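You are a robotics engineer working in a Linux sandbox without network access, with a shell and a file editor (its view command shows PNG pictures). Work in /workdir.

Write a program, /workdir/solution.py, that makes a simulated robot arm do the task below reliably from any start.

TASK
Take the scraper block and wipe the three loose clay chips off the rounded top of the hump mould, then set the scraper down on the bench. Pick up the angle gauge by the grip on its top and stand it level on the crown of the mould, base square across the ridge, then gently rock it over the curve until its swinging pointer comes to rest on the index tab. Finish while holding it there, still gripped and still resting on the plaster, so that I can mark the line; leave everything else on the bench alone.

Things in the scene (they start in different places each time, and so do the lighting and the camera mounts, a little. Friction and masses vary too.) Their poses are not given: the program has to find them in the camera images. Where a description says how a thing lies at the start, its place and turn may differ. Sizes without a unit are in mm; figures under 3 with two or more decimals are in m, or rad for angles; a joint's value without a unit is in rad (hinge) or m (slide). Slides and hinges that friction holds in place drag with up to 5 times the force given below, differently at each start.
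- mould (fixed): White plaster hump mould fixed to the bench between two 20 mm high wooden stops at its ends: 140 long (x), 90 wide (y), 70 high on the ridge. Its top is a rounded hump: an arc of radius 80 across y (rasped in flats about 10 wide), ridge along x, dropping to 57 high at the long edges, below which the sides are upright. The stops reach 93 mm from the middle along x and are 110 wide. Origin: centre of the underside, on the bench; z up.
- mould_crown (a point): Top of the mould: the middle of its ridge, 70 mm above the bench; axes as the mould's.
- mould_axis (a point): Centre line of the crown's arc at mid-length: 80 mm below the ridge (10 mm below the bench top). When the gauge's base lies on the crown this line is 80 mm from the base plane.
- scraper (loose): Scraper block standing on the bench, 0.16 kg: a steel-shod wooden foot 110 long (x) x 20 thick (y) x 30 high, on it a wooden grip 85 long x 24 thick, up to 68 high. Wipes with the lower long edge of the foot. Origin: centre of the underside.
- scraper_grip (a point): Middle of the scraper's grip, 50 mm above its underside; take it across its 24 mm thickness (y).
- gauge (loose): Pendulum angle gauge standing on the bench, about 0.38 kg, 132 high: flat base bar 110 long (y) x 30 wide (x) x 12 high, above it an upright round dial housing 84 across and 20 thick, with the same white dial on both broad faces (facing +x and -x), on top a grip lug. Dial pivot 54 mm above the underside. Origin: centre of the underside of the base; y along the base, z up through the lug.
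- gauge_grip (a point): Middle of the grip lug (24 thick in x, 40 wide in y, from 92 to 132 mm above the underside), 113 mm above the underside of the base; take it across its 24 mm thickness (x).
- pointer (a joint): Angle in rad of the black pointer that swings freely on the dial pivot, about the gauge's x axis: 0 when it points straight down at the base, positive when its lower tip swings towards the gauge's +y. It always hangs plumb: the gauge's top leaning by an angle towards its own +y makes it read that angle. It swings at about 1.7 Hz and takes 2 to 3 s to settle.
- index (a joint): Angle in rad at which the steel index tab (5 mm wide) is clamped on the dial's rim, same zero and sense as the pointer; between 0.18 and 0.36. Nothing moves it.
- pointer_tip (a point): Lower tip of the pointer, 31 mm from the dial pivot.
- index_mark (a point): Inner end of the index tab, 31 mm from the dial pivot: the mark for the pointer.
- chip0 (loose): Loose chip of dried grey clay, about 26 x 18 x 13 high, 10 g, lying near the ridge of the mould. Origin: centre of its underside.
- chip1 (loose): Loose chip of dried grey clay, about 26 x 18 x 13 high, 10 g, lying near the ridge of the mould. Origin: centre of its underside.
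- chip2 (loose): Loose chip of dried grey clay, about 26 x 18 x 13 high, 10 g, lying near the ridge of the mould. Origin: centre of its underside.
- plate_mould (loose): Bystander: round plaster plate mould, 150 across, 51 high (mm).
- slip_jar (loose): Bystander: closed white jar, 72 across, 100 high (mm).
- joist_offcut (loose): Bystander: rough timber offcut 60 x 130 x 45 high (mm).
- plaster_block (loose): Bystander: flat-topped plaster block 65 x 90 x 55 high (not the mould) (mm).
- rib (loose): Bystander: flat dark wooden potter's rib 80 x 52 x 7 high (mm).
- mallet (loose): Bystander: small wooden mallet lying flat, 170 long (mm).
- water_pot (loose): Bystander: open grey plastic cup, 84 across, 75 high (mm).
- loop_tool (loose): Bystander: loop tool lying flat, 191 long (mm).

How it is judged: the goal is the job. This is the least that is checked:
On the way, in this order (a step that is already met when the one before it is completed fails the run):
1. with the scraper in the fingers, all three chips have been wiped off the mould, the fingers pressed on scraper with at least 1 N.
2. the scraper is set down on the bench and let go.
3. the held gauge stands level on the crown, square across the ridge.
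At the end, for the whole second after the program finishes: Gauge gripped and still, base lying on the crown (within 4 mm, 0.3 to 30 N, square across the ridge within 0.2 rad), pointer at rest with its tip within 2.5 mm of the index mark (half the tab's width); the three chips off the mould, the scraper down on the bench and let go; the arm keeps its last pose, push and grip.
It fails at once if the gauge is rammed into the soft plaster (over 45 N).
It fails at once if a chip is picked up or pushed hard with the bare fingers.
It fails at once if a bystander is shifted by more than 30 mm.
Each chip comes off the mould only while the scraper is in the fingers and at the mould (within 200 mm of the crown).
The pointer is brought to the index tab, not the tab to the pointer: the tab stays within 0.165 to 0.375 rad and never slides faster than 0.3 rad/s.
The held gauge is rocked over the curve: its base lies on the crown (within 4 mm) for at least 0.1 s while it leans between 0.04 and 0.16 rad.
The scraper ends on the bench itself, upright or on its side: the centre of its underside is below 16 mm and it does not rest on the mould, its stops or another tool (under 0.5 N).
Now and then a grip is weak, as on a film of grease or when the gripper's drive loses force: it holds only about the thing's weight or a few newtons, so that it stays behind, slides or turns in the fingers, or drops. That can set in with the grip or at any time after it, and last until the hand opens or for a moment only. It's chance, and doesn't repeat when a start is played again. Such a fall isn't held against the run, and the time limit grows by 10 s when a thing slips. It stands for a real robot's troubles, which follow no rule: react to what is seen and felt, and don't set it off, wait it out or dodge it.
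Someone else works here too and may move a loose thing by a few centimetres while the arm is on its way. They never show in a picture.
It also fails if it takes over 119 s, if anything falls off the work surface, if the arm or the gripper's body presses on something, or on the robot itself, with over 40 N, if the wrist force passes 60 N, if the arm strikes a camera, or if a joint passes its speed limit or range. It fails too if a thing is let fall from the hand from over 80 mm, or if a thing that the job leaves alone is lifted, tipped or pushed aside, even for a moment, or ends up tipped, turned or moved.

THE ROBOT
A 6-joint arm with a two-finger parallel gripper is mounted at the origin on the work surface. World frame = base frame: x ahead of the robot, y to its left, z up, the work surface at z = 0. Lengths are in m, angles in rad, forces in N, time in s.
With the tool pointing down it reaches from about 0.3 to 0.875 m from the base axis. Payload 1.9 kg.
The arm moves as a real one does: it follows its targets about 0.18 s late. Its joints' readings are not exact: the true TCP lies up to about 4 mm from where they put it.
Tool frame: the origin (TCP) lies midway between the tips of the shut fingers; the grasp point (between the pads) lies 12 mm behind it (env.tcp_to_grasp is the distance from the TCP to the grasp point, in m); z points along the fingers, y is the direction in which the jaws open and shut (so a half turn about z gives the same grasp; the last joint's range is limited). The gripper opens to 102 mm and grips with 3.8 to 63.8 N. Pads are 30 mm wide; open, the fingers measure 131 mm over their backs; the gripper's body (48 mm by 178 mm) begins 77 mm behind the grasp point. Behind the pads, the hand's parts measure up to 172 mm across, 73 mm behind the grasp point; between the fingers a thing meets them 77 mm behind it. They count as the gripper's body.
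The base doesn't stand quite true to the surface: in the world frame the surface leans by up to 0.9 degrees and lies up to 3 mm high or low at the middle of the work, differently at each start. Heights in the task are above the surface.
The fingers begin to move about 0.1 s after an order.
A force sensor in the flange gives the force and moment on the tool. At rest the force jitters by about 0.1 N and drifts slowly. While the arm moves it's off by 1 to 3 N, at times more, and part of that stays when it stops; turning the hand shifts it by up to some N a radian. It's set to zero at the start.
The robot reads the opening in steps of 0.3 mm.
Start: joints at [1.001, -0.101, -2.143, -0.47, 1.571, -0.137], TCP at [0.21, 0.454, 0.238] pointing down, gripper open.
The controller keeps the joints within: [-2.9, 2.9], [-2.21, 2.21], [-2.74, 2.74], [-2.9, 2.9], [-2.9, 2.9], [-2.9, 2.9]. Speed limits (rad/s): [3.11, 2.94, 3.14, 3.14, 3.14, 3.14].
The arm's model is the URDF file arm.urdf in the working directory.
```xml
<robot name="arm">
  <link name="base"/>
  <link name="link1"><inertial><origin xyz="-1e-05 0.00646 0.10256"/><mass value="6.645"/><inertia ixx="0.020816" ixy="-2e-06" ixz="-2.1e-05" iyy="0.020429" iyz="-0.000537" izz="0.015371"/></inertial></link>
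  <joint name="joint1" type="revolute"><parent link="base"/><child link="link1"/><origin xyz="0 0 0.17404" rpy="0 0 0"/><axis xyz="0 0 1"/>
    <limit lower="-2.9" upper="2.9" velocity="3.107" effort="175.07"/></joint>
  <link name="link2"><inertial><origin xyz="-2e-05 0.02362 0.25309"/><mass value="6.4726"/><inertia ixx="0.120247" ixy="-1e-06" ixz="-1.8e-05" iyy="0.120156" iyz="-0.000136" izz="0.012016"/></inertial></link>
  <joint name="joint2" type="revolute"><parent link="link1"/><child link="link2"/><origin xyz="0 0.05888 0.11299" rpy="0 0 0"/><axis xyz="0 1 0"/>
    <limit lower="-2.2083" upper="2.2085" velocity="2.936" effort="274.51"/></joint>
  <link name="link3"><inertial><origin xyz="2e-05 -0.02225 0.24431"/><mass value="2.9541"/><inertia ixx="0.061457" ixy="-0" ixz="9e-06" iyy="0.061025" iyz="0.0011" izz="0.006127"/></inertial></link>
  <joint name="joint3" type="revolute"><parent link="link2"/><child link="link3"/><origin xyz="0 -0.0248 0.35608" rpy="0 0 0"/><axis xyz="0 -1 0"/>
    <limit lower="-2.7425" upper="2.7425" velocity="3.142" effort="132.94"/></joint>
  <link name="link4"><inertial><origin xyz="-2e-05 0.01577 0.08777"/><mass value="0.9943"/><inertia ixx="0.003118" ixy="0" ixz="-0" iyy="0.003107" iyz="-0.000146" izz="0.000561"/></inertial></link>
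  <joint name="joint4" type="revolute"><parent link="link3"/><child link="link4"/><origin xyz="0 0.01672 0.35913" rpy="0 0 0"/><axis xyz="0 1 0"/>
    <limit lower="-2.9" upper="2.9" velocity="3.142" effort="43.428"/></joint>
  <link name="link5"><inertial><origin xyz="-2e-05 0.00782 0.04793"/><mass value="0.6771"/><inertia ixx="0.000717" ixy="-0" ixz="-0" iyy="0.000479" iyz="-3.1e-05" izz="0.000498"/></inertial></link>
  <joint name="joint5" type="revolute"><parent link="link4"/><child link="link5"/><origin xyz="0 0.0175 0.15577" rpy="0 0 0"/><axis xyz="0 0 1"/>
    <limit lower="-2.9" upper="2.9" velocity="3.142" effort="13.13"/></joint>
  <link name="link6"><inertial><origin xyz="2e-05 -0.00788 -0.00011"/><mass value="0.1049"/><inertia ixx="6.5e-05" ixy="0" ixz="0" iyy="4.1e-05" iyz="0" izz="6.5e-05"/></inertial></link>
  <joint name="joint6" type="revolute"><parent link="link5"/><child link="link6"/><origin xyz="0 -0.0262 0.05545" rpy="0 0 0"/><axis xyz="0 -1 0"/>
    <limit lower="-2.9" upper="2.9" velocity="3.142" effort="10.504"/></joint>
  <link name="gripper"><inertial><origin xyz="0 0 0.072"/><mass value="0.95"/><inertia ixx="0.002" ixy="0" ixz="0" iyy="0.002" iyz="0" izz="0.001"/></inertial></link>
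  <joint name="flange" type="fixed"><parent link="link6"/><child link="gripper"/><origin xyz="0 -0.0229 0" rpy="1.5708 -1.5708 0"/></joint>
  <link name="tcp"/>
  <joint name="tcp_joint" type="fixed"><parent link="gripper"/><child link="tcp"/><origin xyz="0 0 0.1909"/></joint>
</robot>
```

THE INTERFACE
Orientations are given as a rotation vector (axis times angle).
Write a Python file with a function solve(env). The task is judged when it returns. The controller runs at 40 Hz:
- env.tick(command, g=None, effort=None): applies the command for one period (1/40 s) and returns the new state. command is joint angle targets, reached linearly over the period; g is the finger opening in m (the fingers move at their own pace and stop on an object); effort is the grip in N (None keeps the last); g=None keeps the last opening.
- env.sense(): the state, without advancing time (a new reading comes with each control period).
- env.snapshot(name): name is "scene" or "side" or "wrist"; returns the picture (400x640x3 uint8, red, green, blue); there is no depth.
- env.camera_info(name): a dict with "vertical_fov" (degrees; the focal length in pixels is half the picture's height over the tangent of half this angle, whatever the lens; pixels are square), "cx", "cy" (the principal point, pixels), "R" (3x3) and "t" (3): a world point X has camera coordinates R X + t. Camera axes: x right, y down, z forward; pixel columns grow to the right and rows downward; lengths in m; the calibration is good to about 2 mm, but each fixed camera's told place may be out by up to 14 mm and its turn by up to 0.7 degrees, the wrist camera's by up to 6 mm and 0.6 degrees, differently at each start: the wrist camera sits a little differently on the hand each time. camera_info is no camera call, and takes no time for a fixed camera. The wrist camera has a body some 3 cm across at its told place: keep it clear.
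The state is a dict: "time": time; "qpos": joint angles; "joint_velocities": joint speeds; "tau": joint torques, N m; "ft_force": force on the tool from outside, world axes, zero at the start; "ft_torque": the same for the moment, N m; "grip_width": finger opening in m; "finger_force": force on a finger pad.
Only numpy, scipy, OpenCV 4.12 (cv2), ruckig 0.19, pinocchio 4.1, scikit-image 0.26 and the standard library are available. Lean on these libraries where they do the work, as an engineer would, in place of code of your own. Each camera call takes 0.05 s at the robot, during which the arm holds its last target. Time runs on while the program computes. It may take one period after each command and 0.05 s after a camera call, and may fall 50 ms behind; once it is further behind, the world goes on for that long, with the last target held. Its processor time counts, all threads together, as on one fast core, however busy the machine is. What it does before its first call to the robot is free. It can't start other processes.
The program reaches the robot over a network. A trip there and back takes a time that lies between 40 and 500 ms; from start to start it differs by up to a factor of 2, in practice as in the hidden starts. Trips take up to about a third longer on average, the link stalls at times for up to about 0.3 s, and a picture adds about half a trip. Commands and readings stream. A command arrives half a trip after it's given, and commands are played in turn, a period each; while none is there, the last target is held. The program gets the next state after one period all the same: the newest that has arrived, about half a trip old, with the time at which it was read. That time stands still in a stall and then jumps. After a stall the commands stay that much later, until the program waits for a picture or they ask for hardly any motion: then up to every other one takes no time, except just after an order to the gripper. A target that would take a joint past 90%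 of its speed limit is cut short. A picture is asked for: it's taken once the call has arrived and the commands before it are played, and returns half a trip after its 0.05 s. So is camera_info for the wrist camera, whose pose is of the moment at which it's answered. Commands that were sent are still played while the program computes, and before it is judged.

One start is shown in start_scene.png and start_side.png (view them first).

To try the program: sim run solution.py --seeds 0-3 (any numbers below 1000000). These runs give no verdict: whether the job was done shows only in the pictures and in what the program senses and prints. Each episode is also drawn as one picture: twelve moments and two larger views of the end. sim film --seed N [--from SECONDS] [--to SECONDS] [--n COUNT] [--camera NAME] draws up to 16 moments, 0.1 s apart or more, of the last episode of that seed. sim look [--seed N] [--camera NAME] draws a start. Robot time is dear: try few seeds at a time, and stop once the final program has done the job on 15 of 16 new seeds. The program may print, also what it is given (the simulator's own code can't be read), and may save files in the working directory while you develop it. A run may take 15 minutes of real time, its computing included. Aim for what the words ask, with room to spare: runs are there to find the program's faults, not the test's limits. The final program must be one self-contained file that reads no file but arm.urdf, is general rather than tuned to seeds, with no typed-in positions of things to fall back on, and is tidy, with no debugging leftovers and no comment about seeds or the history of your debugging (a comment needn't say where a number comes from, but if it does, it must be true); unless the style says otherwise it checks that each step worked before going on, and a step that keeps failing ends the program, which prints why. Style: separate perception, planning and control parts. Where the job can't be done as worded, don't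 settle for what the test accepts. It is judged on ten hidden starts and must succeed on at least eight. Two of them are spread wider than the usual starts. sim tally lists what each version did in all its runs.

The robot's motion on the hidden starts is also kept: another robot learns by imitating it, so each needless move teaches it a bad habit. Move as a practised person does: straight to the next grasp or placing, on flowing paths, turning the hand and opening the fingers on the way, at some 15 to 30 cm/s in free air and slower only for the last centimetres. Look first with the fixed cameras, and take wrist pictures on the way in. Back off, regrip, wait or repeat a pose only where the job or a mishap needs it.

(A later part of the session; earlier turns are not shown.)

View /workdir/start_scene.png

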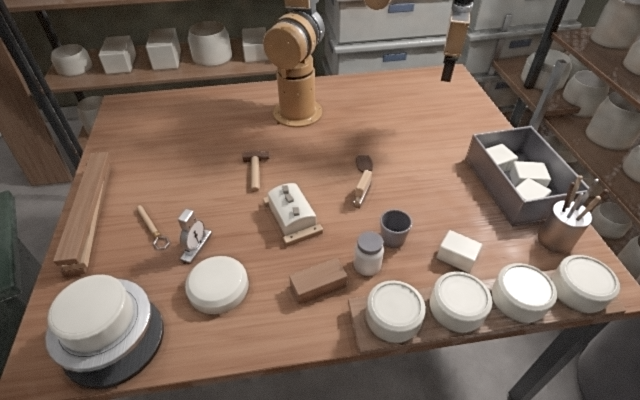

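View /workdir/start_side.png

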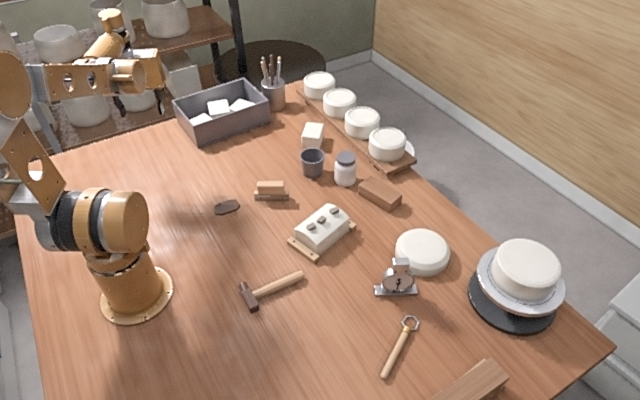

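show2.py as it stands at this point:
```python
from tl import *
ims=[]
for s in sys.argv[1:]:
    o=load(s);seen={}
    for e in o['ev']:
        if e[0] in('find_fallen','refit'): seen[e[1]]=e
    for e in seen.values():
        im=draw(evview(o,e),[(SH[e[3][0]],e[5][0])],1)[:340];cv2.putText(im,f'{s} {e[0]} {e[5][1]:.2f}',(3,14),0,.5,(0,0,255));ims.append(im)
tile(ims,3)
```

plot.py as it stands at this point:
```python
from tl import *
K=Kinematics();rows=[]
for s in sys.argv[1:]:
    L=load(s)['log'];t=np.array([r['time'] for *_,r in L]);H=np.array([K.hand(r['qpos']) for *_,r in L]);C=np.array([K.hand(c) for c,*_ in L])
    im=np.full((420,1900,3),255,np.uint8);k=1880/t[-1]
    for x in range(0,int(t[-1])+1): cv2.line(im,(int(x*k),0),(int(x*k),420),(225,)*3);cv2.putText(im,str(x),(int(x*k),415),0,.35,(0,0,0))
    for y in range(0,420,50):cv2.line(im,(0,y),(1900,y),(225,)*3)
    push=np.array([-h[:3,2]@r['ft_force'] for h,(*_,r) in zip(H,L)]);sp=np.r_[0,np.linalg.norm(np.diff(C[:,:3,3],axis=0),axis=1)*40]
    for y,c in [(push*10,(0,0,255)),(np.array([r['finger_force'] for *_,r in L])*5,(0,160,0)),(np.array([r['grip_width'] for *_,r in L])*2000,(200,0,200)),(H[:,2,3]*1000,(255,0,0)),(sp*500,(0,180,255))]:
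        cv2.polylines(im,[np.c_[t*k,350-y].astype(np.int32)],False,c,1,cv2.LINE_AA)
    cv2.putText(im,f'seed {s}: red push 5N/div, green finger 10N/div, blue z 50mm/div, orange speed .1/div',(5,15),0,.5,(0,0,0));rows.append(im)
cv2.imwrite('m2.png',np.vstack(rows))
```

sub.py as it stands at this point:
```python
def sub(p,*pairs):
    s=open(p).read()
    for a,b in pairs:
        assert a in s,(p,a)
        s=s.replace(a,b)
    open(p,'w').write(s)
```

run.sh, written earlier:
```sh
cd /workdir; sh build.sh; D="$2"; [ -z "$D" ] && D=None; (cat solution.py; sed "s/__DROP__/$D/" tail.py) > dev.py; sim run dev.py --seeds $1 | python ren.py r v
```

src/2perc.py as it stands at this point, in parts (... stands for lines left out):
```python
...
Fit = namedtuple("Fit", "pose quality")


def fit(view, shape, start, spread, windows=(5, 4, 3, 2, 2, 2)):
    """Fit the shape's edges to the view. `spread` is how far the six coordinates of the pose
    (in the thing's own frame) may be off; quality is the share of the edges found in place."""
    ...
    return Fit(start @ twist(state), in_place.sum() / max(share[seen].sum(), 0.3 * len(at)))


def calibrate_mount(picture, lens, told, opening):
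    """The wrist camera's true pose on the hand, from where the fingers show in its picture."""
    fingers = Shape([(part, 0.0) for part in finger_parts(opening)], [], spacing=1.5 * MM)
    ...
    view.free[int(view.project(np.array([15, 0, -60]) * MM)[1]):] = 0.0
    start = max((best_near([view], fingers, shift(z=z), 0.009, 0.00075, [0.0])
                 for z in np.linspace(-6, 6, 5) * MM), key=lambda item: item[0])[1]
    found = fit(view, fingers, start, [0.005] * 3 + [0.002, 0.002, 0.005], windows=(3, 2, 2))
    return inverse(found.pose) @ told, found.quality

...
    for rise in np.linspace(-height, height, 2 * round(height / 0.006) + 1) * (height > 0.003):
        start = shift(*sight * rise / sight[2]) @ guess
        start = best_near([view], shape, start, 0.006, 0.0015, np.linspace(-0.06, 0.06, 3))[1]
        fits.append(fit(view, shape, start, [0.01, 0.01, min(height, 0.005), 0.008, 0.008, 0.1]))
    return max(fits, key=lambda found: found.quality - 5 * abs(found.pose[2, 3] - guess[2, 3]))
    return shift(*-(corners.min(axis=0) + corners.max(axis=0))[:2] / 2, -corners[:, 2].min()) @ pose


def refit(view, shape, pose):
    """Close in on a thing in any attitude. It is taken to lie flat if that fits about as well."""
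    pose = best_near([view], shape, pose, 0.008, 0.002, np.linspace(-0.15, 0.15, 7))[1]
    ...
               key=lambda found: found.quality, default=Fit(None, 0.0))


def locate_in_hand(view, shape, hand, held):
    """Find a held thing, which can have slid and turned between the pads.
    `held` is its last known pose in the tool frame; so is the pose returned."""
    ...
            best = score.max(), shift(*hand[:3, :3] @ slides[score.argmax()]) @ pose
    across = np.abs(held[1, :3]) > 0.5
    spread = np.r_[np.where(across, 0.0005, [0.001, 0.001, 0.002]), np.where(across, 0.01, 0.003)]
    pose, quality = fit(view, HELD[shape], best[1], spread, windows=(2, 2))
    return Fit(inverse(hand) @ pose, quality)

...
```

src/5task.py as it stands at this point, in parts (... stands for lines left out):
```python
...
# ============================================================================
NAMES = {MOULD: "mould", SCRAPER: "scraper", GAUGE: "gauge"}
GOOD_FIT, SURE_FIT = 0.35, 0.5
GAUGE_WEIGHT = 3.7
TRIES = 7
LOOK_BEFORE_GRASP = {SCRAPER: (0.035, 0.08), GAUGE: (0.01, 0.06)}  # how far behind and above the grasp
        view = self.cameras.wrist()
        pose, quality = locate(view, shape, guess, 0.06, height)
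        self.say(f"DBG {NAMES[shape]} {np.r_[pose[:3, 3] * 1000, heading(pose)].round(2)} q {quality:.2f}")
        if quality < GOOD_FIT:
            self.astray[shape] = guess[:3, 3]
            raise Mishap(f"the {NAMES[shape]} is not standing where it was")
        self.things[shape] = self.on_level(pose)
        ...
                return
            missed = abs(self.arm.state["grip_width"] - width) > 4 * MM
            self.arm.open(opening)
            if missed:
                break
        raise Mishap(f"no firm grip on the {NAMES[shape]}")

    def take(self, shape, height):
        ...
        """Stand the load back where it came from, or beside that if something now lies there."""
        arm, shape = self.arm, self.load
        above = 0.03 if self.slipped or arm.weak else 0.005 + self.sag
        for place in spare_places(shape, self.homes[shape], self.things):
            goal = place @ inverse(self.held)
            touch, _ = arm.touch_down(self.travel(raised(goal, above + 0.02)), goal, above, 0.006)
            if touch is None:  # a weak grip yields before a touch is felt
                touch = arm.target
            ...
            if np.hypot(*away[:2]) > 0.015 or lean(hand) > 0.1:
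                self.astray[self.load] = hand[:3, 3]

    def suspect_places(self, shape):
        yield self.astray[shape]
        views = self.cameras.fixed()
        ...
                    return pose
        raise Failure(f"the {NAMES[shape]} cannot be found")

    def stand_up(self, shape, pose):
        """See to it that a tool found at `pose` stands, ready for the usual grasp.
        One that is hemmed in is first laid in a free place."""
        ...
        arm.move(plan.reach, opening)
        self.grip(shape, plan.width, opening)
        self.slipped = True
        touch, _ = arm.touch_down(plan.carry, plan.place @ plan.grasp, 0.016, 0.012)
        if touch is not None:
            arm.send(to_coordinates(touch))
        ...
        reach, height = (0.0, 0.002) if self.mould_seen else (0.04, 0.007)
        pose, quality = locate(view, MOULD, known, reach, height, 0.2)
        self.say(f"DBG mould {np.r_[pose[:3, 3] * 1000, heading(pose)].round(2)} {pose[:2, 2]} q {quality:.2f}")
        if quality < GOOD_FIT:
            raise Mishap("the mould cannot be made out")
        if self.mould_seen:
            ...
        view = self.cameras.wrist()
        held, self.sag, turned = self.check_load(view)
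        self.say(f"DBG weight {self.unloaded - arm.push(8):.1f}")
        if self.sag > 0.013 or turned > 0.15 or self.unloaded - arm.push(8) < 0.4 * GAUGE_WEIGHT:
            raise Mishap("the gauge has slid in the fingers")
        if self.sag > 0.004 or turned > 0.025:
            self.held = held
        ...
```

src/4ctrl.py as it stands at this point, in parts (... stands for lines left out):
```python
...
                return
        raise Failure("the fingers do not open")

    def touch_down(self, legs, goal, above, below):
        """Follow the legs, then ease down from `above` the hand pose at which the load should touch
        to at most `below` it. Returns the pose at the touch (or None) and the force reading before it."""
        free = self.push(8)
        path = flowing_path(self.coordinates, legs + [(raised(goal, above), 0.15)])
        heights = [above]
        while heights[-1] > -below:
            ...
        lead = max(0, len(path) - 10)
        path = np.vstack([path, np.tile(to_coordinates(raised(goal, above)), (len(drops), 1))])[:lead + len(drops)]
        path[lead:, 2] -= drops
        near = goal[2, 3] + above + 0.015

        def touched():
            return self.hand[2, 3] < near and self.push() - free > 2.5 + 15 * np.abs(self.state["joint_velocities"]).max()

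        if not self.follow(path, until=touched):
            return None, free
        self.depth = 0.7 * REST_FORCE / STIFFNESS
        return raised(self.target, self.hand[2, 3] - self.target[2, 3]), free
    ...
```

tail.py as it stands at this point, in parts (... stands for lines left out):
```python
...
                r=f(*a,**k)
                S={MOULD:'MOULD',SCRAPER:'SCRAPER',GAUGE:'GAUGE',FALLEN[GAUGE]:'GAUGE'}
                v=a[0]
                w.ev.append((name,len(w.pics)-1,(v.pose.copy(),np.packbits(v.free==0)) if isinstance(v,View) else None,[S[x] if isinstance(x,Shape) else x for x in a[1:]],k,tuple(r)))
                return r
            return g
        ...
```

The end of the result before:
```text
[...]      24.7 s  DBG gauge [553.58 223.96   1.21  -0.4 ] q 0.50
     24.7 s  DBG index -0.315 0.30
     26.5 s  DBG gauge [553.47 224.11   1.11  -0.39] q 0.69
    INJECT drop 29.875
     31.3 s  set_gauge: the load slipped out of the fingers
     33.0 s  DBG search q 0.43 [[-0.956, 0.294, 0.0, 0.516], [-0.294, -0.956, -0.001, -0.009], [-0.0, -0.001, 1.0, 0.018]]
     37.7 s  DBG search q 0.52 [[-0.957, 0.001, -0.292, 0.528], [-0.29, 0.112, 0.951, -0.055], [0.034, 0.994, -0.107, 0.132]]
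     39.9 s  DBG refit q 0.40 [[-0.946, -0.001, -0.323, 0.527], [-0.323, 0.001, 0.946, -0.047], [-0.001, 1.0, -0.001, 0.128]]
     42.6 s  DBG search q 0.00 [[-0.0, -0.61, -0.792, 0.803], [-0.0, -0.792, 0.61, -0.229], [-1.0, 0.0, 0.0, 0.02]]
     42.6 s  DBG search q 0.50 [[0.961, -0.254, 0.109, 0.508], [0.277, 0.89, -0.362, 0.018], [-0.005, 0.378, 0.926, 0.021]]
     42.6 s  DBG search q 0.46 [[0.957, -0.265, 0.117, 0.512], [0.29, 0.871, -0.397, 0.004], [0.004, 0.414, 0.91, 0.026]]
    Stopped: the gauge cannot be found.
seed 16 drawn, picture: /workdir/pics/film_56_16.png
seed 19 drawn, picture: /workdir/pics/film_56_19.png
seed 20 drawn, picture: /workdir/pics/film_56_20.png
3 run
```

```bash
cd /workdir; python show2.py 16 20; python plot.py 17; python - <<'E'
import cv2,numpy as np
cv2.imwrite('/workdir/m3.png',np.vstack([cv2.imread(f'/workdir/pics/{f}.png')[675:] for f in('film_53_17','film_56_16','film_56_20')]))
E
```

View /workdir/m.png

View /workdir/m2.png

View /workdir/m3.png

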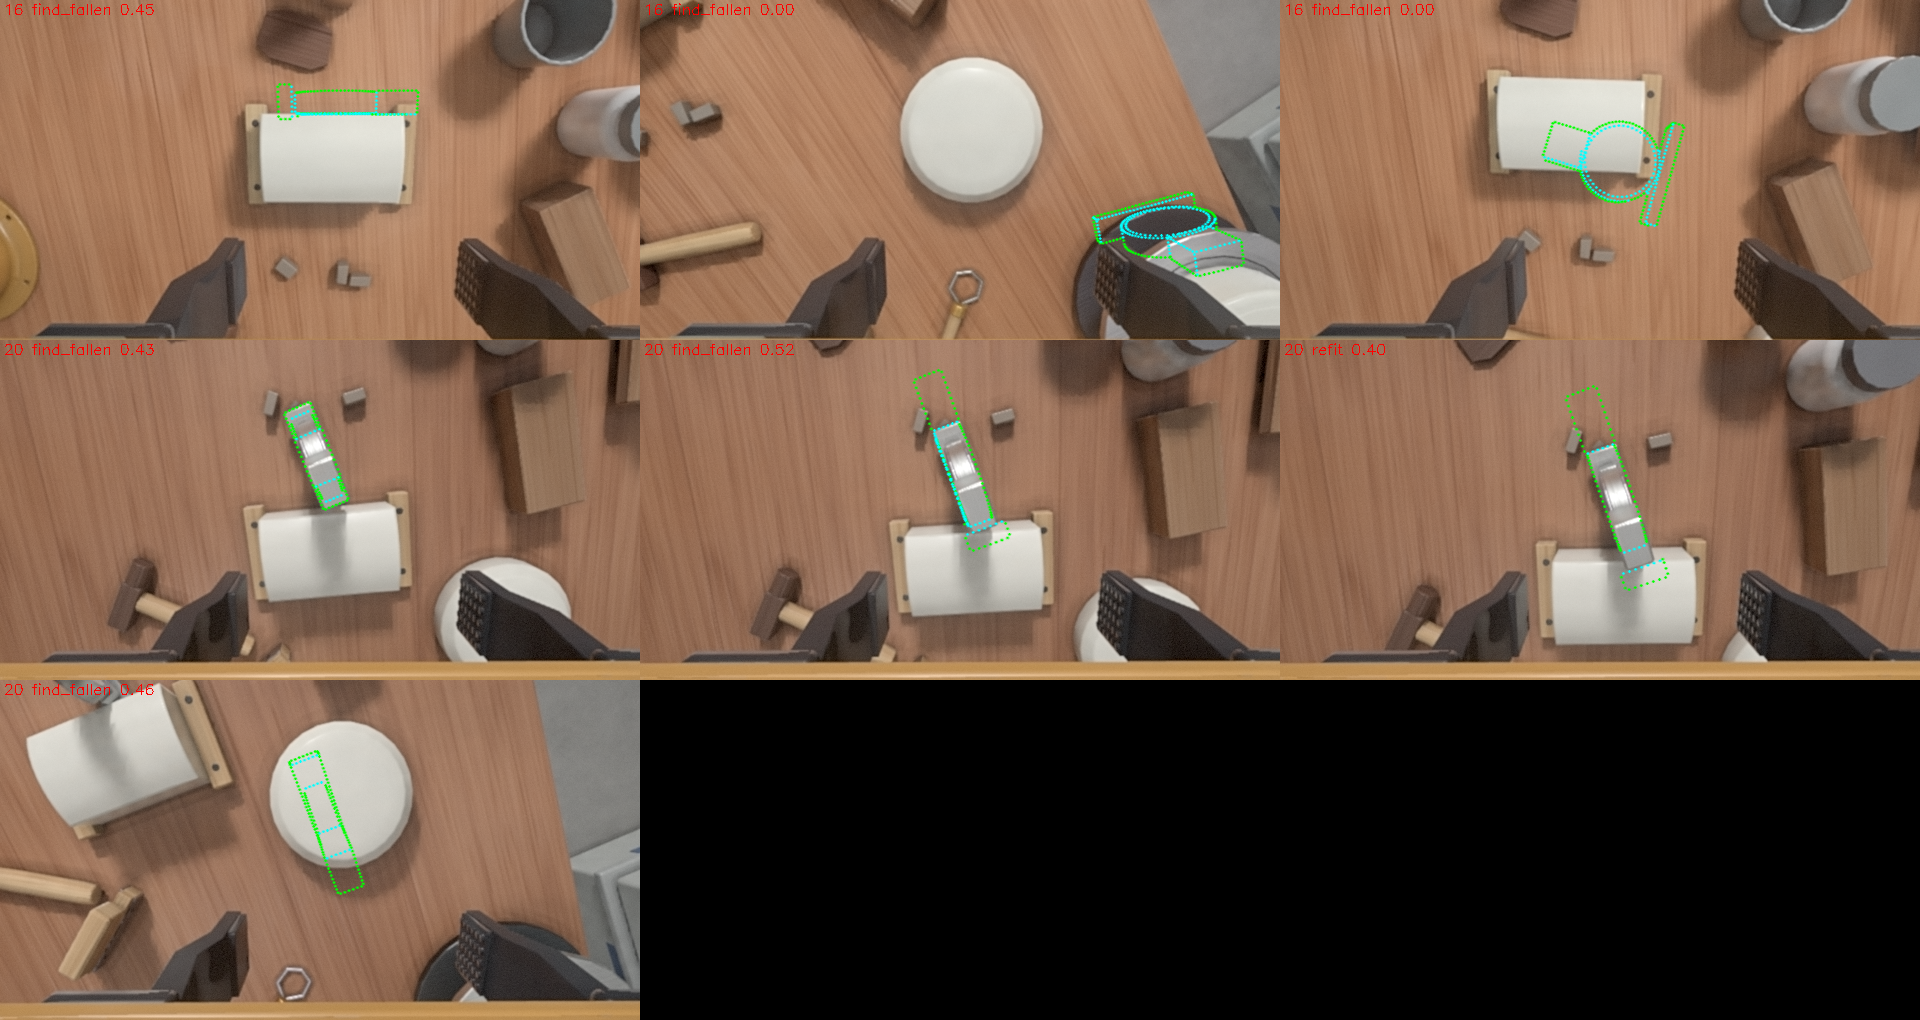

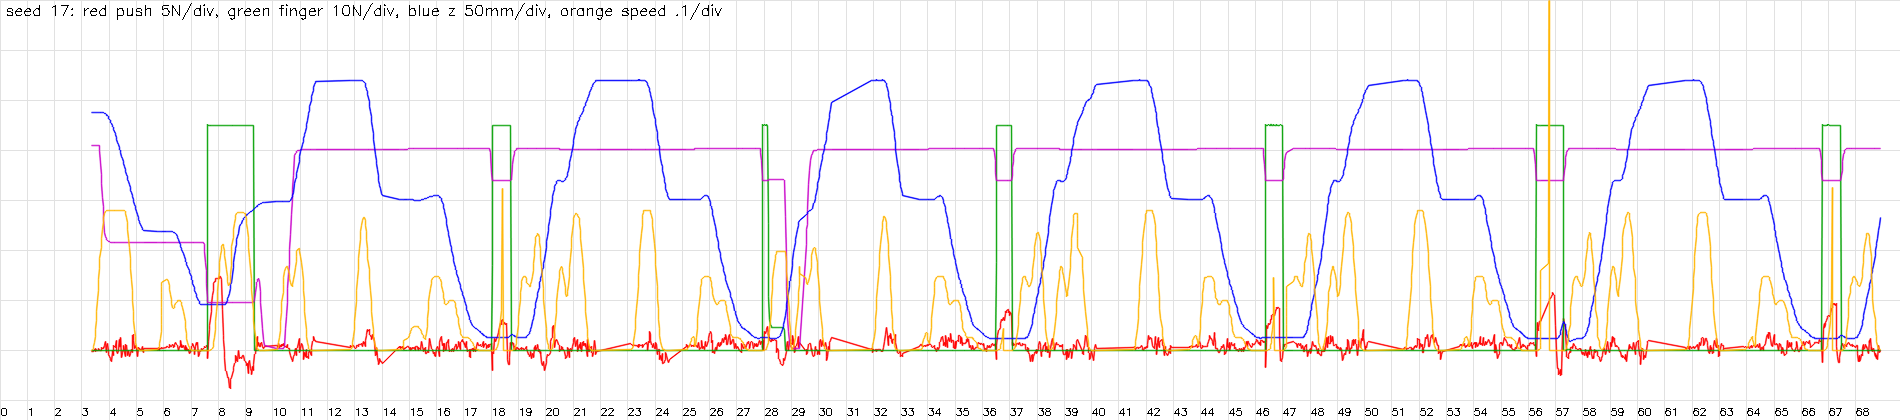

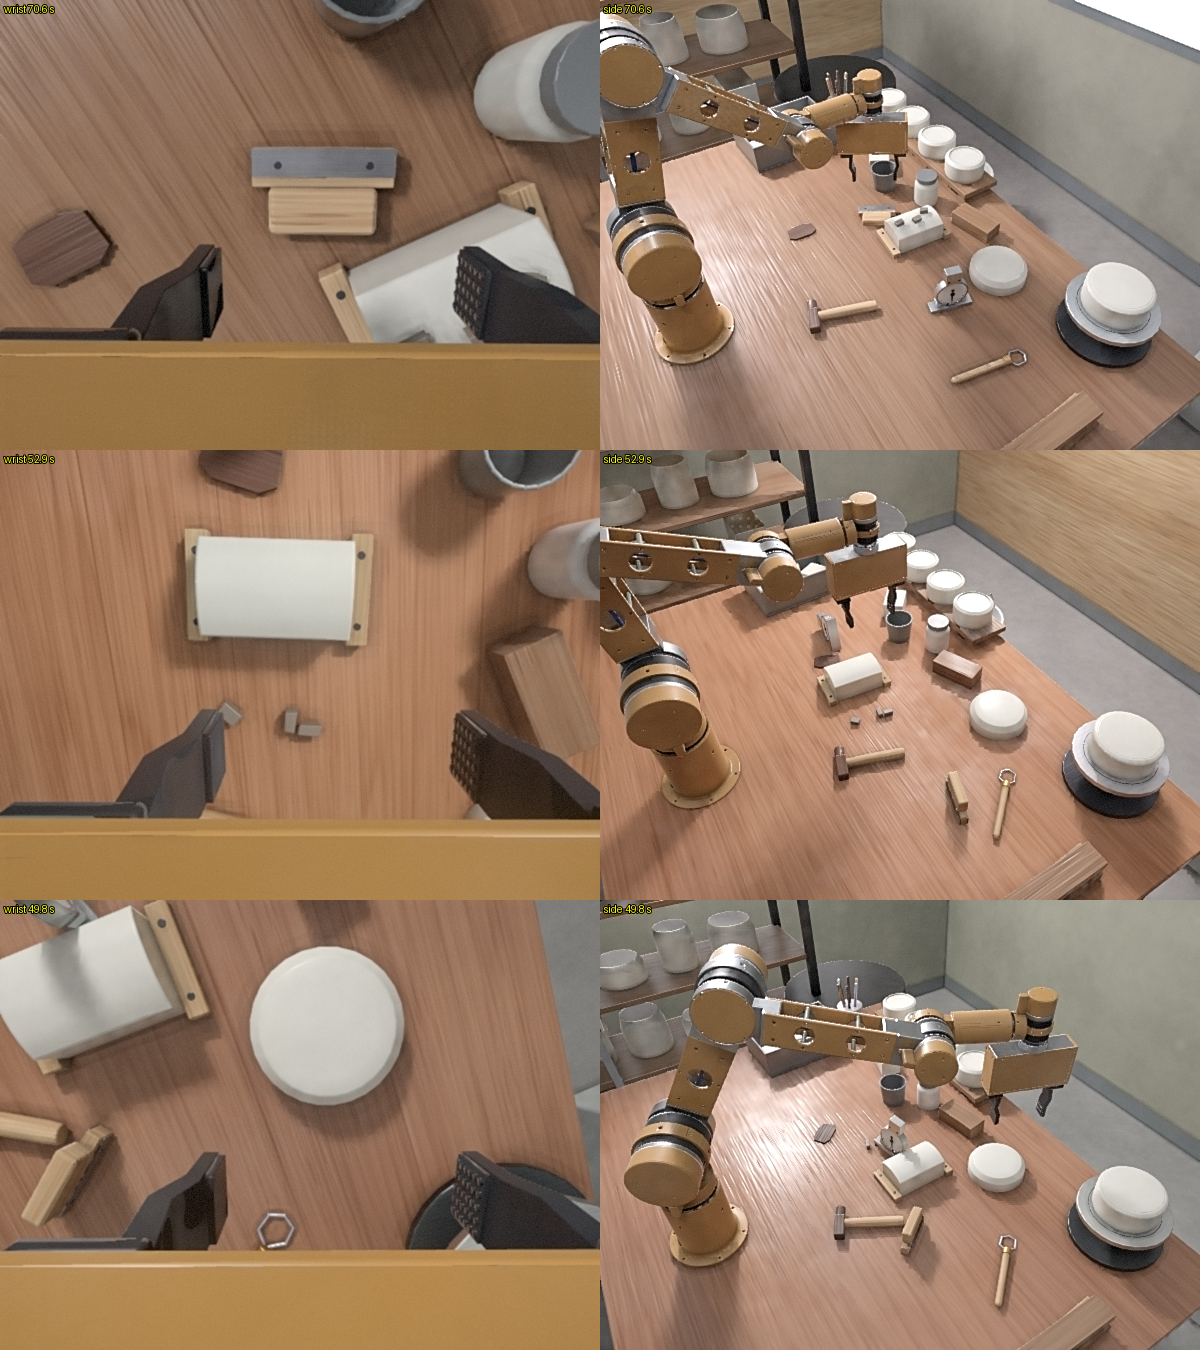

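```bash
cd /workdir; python - <<'E'
from sub import sub
p='src/2perc.py';s=open(p).read()
a=s.index("def fit(");b=s.index("def calibrate_mount")
s=s[:a]+'''def edge_errors(view, shape, start, state, window):
    """For each edge point at the pose `start @ twist(state)`: how far off its edge in the view is,
    how clear that edge is, how much the point counts, and how it moves with the state."""
    pose = start @ twist(state)
    edges = shape.edges(view.eye(pose))
    at, normal = view.normals(pose, edges)
    offset, strength = edge_offsets(view, at, normal, window)
    seen = view.sees(at)
    # The few edges across a long thing count as much as the many along it.
    share = 1 / (((normal @ normal[seen].T) ** 8).sum(axis=1) + 0.05 * len(at))
    moved = [view.project(apply(start @ twist(state + 1e-5 * axis), edges.points)) for axis in np.eye(6)]
    slopes = np.stack([dot(pixels - at, normal) / 1e-5 for pixels in moved], axis=1)
    return offset, strength, seen * share / share.mean(), slopes


def fit(views, shape, start, spread, windows=(5, 4, 3, 2, 2, 2)):
    """Fit the shape's edges to the views. `spread` is how far the six coordinates of the pose
    (in the thing's own frame) may be off; quality is the share of the edges found in place."""
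    spread, state = np.maximum(spread, 1e-6), np.zeros(6)
    for window in windows:
        errors = [edge_errors(view, shape, start, state, window) for view in views]
        offset, strength, share, J = map(np.concatenate, zip(*errors))
        step = np.zeros(6)
        for scale in (window, window / 2, window / 3, window / 3):
            weight = 0.5 * share * strength / (1 + ((offset - J @ step) / scale) ** 2) ** 2
            step = np.linalg.solve(J.T * weight @ J + np.diag(spread ** -2.0),
                                   J.T @ (weight * offset) - state / spread ** 2)
        state += step
    in_place = share * strength * (np.abs(offset - J @ step) < 1.0)
    return Fit(start @ twist(state), in_place.sum() / max(share.sum(), 0.3 * len(share)))


'''+s[b:]
s=s.replace("fit(view, fingers","fit([view], fingers").replace("fit(view, shape, start,","fit([view], shape, start,").replace("fit(view, HELD","fit([view], HELD")
a=s.index("def refit(");b=s.index("def locate_in_hand")
s=s[:a]+'''def refit(views, shape, pose):
    """Close in on a thing in any attitude. It is taken to lie flat if that fits about as well."""
    pose = best_near(views, shape, pose, 0.008, 0.002, np.linspace(-0.15, 0.15, 7))[1]
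    pose = fit(views, shape, pose, [0.012] * 3 + [0.15] * 3, windows=(8, 6, 5, 4))[0]
    pose, quality = fit(views, shape, pose, [0.008] * 3 + [0.08] * 3, windows=(4, 3, 2, 2))
    vertical = np.abs(pose[2, :3]) > np.cos(0.25)
    if vertical.any():
        axis = pose[:3, vertical.argmax()]
        middle = apply(pose, shape.corners.mean(axis=0))
        flat = twist([*middle, *np.cross(axis * np.sign(axis[2]), UP)]) @ shift(*-middle) @ pose
        flat = fit(views, shape, flat, np.r_[[0.008] * 3, np.where(vertical, 0.1, 0.008)], windows=(4, 3, 2, 2))
        if flat.quality > quality - 0.08:
            pose, quality = flat
    likeness = max(match(view, shape, pose, np.zeros((1, 3)), 1.0)[0] for view in views)
    return Fit(pose, quality * (likeness > 0.65))


# Roll and pitch of a tool that stands, lies on a side or lies on an end; and of one propped on something.
FLAT = [(0.0, 0.0), (np.pi / 2, 0.0), (0.0, np.pi / 2), (1.86, 0.0)]
PROPPED = [(roll, pitch) for roll in np.arange(-5, 6) * 0.35 for pitch in np.arange(4) * 0.4 if pitch or roll > 0]


def find_fallen(views, shape, place, reach, mould, attitudes):
    """Find a tool that has fallen within `reach` of a place on the bench, or onto the mould."""
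    turns, found = np.arange(24) * np.pi / 12, []
    for roll, pitch in attitudes:
        look = FALLEN[shape] if roll or pitch else shape
        rest = resting(shape, roll, pitch)
        sites = [(shift(*place) @ rest, reach, 0.007 if attitudes is FLAT else 0.009)]
        if attitudes is FLAT and np.linalg.norm(place - mould[:3, 3]) < 0.2:
            sites.append((shift(*mould[:3, 3] + CROWN_HEIGHT * UP) @ rest, 0.06, 0.005))
        for pose, extent, step in sites:
            scores, offsets = search(views, look, pose, extent, step, turns)
            found += [(score, look, peak) for score, peak in peaks(scores, offsets, pose, turns, 2, 4)]
    fits = [refit(views, look, pose) for _, look, pose in sorted(found, key=lambda item: -item[0])[:8]]
    return max((option for option in fits
                if MOULD.distance(apply(inverse(mould) @ option.pose, shape.corners)).min() > -8 * MM),
               key=lambda option: option.quality, default=Fit(shift(*place), 0.0))


'''+s[b:]
open(p,'w').write(s)

p='src/5task.py';s=open(p).read()
a=s.index("    def suspect_places");b=s.index("    def stand_up")
s=s[:a]+'''    def look_down_on(self, point, height, aside=0.0):
        start = self.arm.target
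        yaw = bearing(shift(*point)) + np.clip(wrist_turn(start), -1.6, 1.6)
        hand = to_hand([point[0], point[1], height, yaw, 0.0, 0.0]) @ shift(x=-0.02)
        hand = min((hand @ shift(y=side * aside) for side in (-1, 1)), key=lambda h: abs(np.hypot(*h[:2, 3]) - 0.55))
        radius = np.hypot(*hand[:2, 3])
        hand[:2, 3] *= np.clip(radius, 0.38, 0.76) / radius
        level = 0.012 + clear_height(self.things, start, hand, 0.06)
        self.arm.move(over(start, hand, max(level, min(height, start[2, 3] + 0.06))), 0.1)
        return self.cameras.wrist()

    def sightings(self, shape):
        """Likely poses of a tool that has gone astray, and the views they come from; quick searches first."""
        def on_bench(point):
            return np.r_[point[:2], self.bench_height(point, shape)]

        place, mould = on_bench(self.astray[shape]), self.things[MOULD]
        near = self.look_down_on(place, 0.27)
        yield find_fallen([near], shape, place, 0.18, mould, FLAT), near
        far = self.look_down_on(place, 0.4, aside=0.14)
        likeliest = find_fallen([far], shape, place, 0.26, mould, FLAT)
        yield likeliest, far
        middle = on_bench(apply(likeliest.pose, shape.corners.mean(axis=0))) if likeliest.quality > 0.3 else place
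        yield find_fallen([near, far], shape, middle, 0.1, mould, PROPPED), far
        taken = [(pose, 0.04) for pose in self.others(shape).values()] + [(shift(*place), 0.1)]
        for _, pose in find_on_bench(self.cameras.fixed(), shape, taken)[:2]:
            view = self.look_down_on(pose[:3, 3], 0.27)
            yield find_fallen([view], shape, on_bench(pose[:3, 3]), 0.08, mould, FLAT), view

    def search_for(self, shape):
        """Find a tool that has gone astray, however it lies, and confirm that from close by."""
        for (pose, quality), earlier in self.sightings(shape):
            self.say(f"DBG search q {quality:.2f} {pose[:3].round(3).tolist()}")
            if quality < SURE_FIT:
                continue
            corners = apply(pose, shape.corners)
            view = self.look_down_on(corners.mean(axis=0), max(0.15, corners[:, 2].max() + 0.06), aside=0.05)
            pose, quality = refit([earlier, view], FALLEN[shape], pose)
            self.say(f"DBG refit q {quality:.2f} {pose[:3].round(3).tolist()}")
            if quality > SURE_FIT:
                self.astray[shape] = apply(pose, shape.corners.mean(axis=0))
                for other in (JAR, POT):
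                    score, place = best_near([view], other, self.things[other], 0.03, 0.002, [0.0])
                    if score > 0.7:
                        self.things[other] = place
                return pose
        raise Failure(f"the {NAMES[shape]} cannot be found")

'''+s[b:]
s=s.replace("0.35, 0.5\n","0.35, 0.45\n").replace("if quality < GOOD_FIT:\n            self.astray","if quality < (SURE_FIT if shape is SCRAPER else GOOD_FIT):\n            self.astray")
s=s.replace("            if missed:\n                break","            if missed:\n                self.astray[shape] = self.arm.hand[:3, 3]\n                break")
s=s.replace("        touch, _ = arm.touch_down(plan.carry, plan.place","        arm.move(plan.carry)\n        arm.wait(0.5)\n        touch, _ = arm.touch_down([], plan.place")
s=s.replace('''        if self.sag > 0.013 or turned > 0.15 or self.unloaded - arm.push(8) < 0.4 * GAUGE_WEIGHT:
''','''        if self.sag > 0.013 or turned > 0.15 or self.unloaded - arm.push(8) < 0.3 * GAUGE_WEIGHT:
''')
open(p,'w').write(s)
sub('src/4ctrl.py',("""        near = goal[2, 3] + above + 0.015

        def touched():
            return self.hand[2, 3] < near and self.push() - free > 2.5 + 15 * np.abs(self.state["joint_velocities"]).max()
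""","""
        def touched():
            arriving = max(np.linalg.norm((hand - goal)[:3, 3]) for hand in (self.hand, self.target)) < above + 0.016
            return arriving and self.push() - free > 2.5 + 15 * np.abs(self.state["joint_velocities"]).max()
"""),("        free = self.push(8)\n","        free = self.push(8) if free is None else free\n"),("goal, above, below):","goal, above, below, free=None):"))
sub('src/5task.py',('''        for place in spare_places(shape, self.homes[shape], self.things):
''','''        free = self.unloaded - WEIGHT[shape]
        for place in spare_places(shape, self.homes[shape], self.things):
'''),("goal, above, 0.006)","goal, above, 0.006, free)"),("GAUGE_WEIGHT = 3.7","WEIGHT = {SCRAPER: 1.6, GAUGE: 3.7}"),("0.3 * GAUGE_WEIGHT","0.3 * WEIGHT[GAUGE]"))
sub('tail.py',("                v=a[0]\n","                v=a[0][-1] if isinstance(a[0],list) else a[0]\n"),("len(w.pics)-1,(v","next(i for i,p in enumerate(w.pics) if p[1] is (v.picture if isinstance(v,View) else v)),(v"))
E
sh run.sh 17 '{1:1.3}' | grep -v 'DBG in\|DBG mould' ;sh run.sh 16,20 '{2:1.55}'| grep -v 'DBG mould'; python show2.py 17 16 20
```

View /workdir/m.png

```text
seed 17: ran (103.98 s, 11.68 s of it while the program computed)
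  peaks (forces smoothed over 0.04 s; joint_speed as a share of its limit): {'wrist_N': 16.47, 'joint_speed': 0.5}
  printed:
      5.6 s  DBG scraper [463.19 218.56   6.23  -0.63] q 0.63
    INJECT drop 8.9583
     10.1 s  wipe_mould: the load slipped out of the fingers
     11.9 s  DBG search q 0.77 [[0.993, 0.059, -0.098, 0.568], [-0.107, 0.188, -0.976, 0.112], [-0.039, 0.98, 0.193, 0.025]]
     14.4 s  DBG refit q 0.69 [[0.993, 0.066, -0.093, 0.567], [-0.105, 0.207, -0.973, 0.111], [-0.045, 0.976, 0.213, 0.02]]
     14.4 s  taking up the fallen scraper
     25.8 s  wipe_mould: the scraper is in the clear but not yet standing
     27.5 s  DBG search q 0.75 [[0.809, 0.001, -0.588, 0.486], [-0.588, 0.002, -0.809, 0.247], [0.0, 1.0, 0.002, 0.022]]
     29.9 s  DBG refit q 0.63 [[0.811, 0.001, -0.585, 0.486], [-0.585, 0.003, -0.811, 0.247], [0.001, 1.0, 0.003, 0.02]]
     29.9 s  taking up the fallen scraper
     41.1 s  wipe_mould: the scraper is in the clear but not yet standing
     42.8 s  DBG search q 0.74 [[0.811, 0.001, -0.585, 0.485], [-0.585, 0.002, -0.811, 0.247], [0.0, 1.0, 0.003, 0.022]]
     45.0 s  DBG refit q 0.64 [[0.813, 0.001, -0.582, 0.485], [-0.582, 0.002, -0.813, 0.247], [0.0, 1.0, 0.002, 0.019]]
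     45.0 s  taking up the fallen scraper
     56.5 s  wipe_mould: the scraper is in the clear but not yet standing
     58.3 s  DBG search q 0.73 [[0.809, 0.001, -0.587, 0.484], [-0.587, 0.002, -0.809, 0.247], [0.0, 1.0, 0.002, 0.022]]
     60.6 s  DBG refit q 0.57 [[0.811, -0.002, -0.585, 0.485], [-0.585, -0.002, -0.811, 0.246], [0.001, 1.0, -0.003, 0.021]]
     60.6 s  taking up the fallen scraper
     71.8 s  wipe_mould: the scraper is in the clear but not yet standing
     73.5 s  DBG search q 0.73 [[0.808, 0.001, -0.589, 0.486], [-0.589, 0.002, -0.808, 0.247], [0.0, 1.0, 0.002, 0.022]]
     75.7 s  DBG refit q 0.64 [[0.81, 0.002, -0.587, 0.486], [-0.587, 0.003, -0.81, 0.247], [0.0, 1.0, 0.003, 0.02]]
     75.7 s  taking up the fallen scraper
     86.9 s  wipe_mould: the scraper is in the clear but not yet standing
     88.7 s  DBG search q 0.74 [[0.811, 0.001, -0.585, 0.484], [-0.585, 0.002, -0.811, 0.247], [0.0, 1.0, 0.002, 0.023]]
     91.0 s  DBG refit q 0.56 [[0.812, -0.001, -0.584, 0.485], [-0.584, -0.0, -0.812, 0.246], [0.0, 1.0, -0.001, 0.02]]
     91.0 s  taking up the fallen scraper
    102.1 s  wipe_mould: the scraper is in the clear but not yet standing
    Stopped: wipe_mould keeps failing: the scraper is in the clear but not yet standing.
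seed 17 drawn, picture: /workdir/pics/film_57_17.png
1 run
seed 16: ran (52.91 s, 3.1 s of it while the program computed)
  peaks (forces smoothed over 0.04 s; joint_speed as a share of its limit): {'wrist_N': 11.29, 'joint_speed': 0.58}; upsets: ['scraper was moved 20 mm at 6.4 s']
  printed:
      7.7 s  DBG scraper [ 480.62 -387.05    3.76    1.24] q 0.52
     12.6 s  DBG in hand [0.126 0.731] -0.001
     16.5 s  DBG touch -3.0 chips 1300
     19.4 s  DBG in hand [0.029 1.437] 0.000
     19.4 s  the mould is clear
     23.6 s  DBG put down -0.0
     24.0 s  the scraper is on the bench
     28.2 s  DBG gauge [499.74 298.04   6.06   0.47] q 0.50
     28.2 s  DBG index -0.285 0.35
     30.3 s  DBG gauge [496.77 295.98   5.46   0.42] q 0.44
    INJECT drop 33.6333
     34.5 s  DBG in hand [0.259 3.213] 0.118
     34.5 s  DBG weight 0.3
     34.5 s  set_gauge: the gauge has slid in the fingers
     37.0 s  DBG put down 26.7
     38.9 s  DBG gauge [489.21 317.87   4.07   0.42] q 0.54
     43.2 s  DBG in hand [0.045 4.635] 0.013
     43.2 s  DBG weight 3.2
     46.7 s  DBG touch -3.5
     51.0 s  DBG in hand [0.221 0.194] -0.003
     51.2 s  DBG depth 1.2 force 6.0
     51.2 s  the gauge rests on the crown, leaning 0.28 rad; mark the line
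seed 20: ran (118.57 s, 12.97 s of it while the program computed)
  peaks (forces smoothed over 0.04 s; joint_speed as a share of its limit): {'wrist_N': 36.54, 'joint_speed': 0.54}; upsets: ['scraper was moved 26 mm at 6.0 s']
  printed:
      7.3 s  DBG scraper [ 412.89 -270.52    3.56    0.65] q 0.69
     11.4 s  DBG in hand [ 0.158 -0.421] -0.029
     14.2 s  DBG touch 0.4 chips 1258
     17.5 s  DBG in hand [-0.091  1.455] -0.027
     17.5 s  the mould is clear
     20.8 s  DBG put down 0.1
     21.2 s  the scraper is on the bench
     24.7 s  DBG gauge [552.98 224.4    2.32  -0.4 ] q 0.50
     24.7 s  DBG index -0.305 0.33
     26.5 s  DBG gauge [553.41 224.15   1.54  -0.4 ] q 0.68
    INJECT drop 29.8667
     30.7 s  set_gauge: the load slipped out of the fingers
     32.5 s  DBG search q 0.64 [[-0.058, 0.086, 0.995, 0.555], [0.13, 0.988, -0.078, -0.008], [-0.99, 0.125, -0.069, 0.027]]
     35.3 s  DBG refit q 0.47 [[0.0, 0.081, 0.997, 0.558], [0.0, 0.997, -0.081, -0.009], [-1.0, 0.0, 0.0, 0.015]]
     35.3 s  taking up the fallen gauge
     39.7 s  set_gauge: no firm grip on the gauge
     41.9 s  DBG search q 0.63 [[0.0, 0.132, 0.991, 0.553], [0.002, 0.991, -0.132, -0.002], [-1.0, 0.002, -0.0, 0.023]]
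     44.8 s  DBG refit q 0.58 [[-0.0, 0.134, 0.991, 0.554], [0.002, 0.991, -0.134, -0.002], [-1.0, 0.002, -0.001, 0.024]]
     44.8 s  taking up the fallen gauge
     57.4 s  set_gauge: the gauge is in the clear but not yet standing
     59.2 s  DBG search q 0.77 [[-0.001, 0.383, 0.924, 0.494], [0.0, 0.924, -0.383, 0.291], [-1.0, -0.0, -0.001, 0.014]]
     61.9 s  DBG refit q 0.68 [[0.001, 0.383, 0.924, 0.494], [0.001, 0.924, -0.383, 0.291], [-1.0, 0.001, 0.0, 0.013]]
     61.9 s  taking up the fallen gauge
     65.5 s  set_gauge: no firm grip on the gauge
     67.7 s  DBG search q 0.73 [[-0.001, 0.377, 0.926, 0.494], [-0.001, 0.926, -0.377, 0.292], [-1.0, -0.001, -0.0, 0.015]]
     70.5 s  DBG refit q 0.64 [[-0.001, 0.373, 0.928, 0.494], [0.001, 0.928, -0.373, 0.291], [-1.0, 0.001, -0.001, 0.014]]
     70.5 s  taking up the fallen gauge
     83.2 s  set_gauge: the gauge is in the clear but not yet standing
     85.1 s  DBG search q 0.77 [[-0.002, 0.378, 0.926, 0.491], [0.0, 0.926, -0.378, 0.29], [-1.0, -0.0, -0.002, 0.013]]
     87.9 s  DBG refit q 0.53 [[0.0, 0.384, 0.923, 0.493], [0.0, 0.923, -0.384, 0.29], [-1.0, 0.0, 0.0, 0.019]]
     87.9 s  taking up the fallen gauge
     99.7 s  set_gauge: the gauge is in the clear but not yet standing
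    101.5 s  DBG search q 0.77 [[-0.001, 0.383, 0.924, 0.494], [0.0, 0.924, -0.383, 0.29], [-1.0, -0.0, -0.001, 0.014]]
    104.2 s  DBG refit q 0.61 [[0.0, 0.387, 0.922, 0.494], [0.001, 0.922, -0.387, 0.291], [-1.0, 0.001, -0.001, 0.015]]
    104.2 s  taking up the fallen gauge
    116.6 s  set_gauge: the gauge is in the clear but not yet standing
    Stopped: set_gauge keeps failing: the gauge is in the clear but not yet standing.
seed 16 drawn, picture: /workdir/pics/film_59_16.png
seed 20 drawn, picture: /workdir/pics/film_59_20.png
2 run
```

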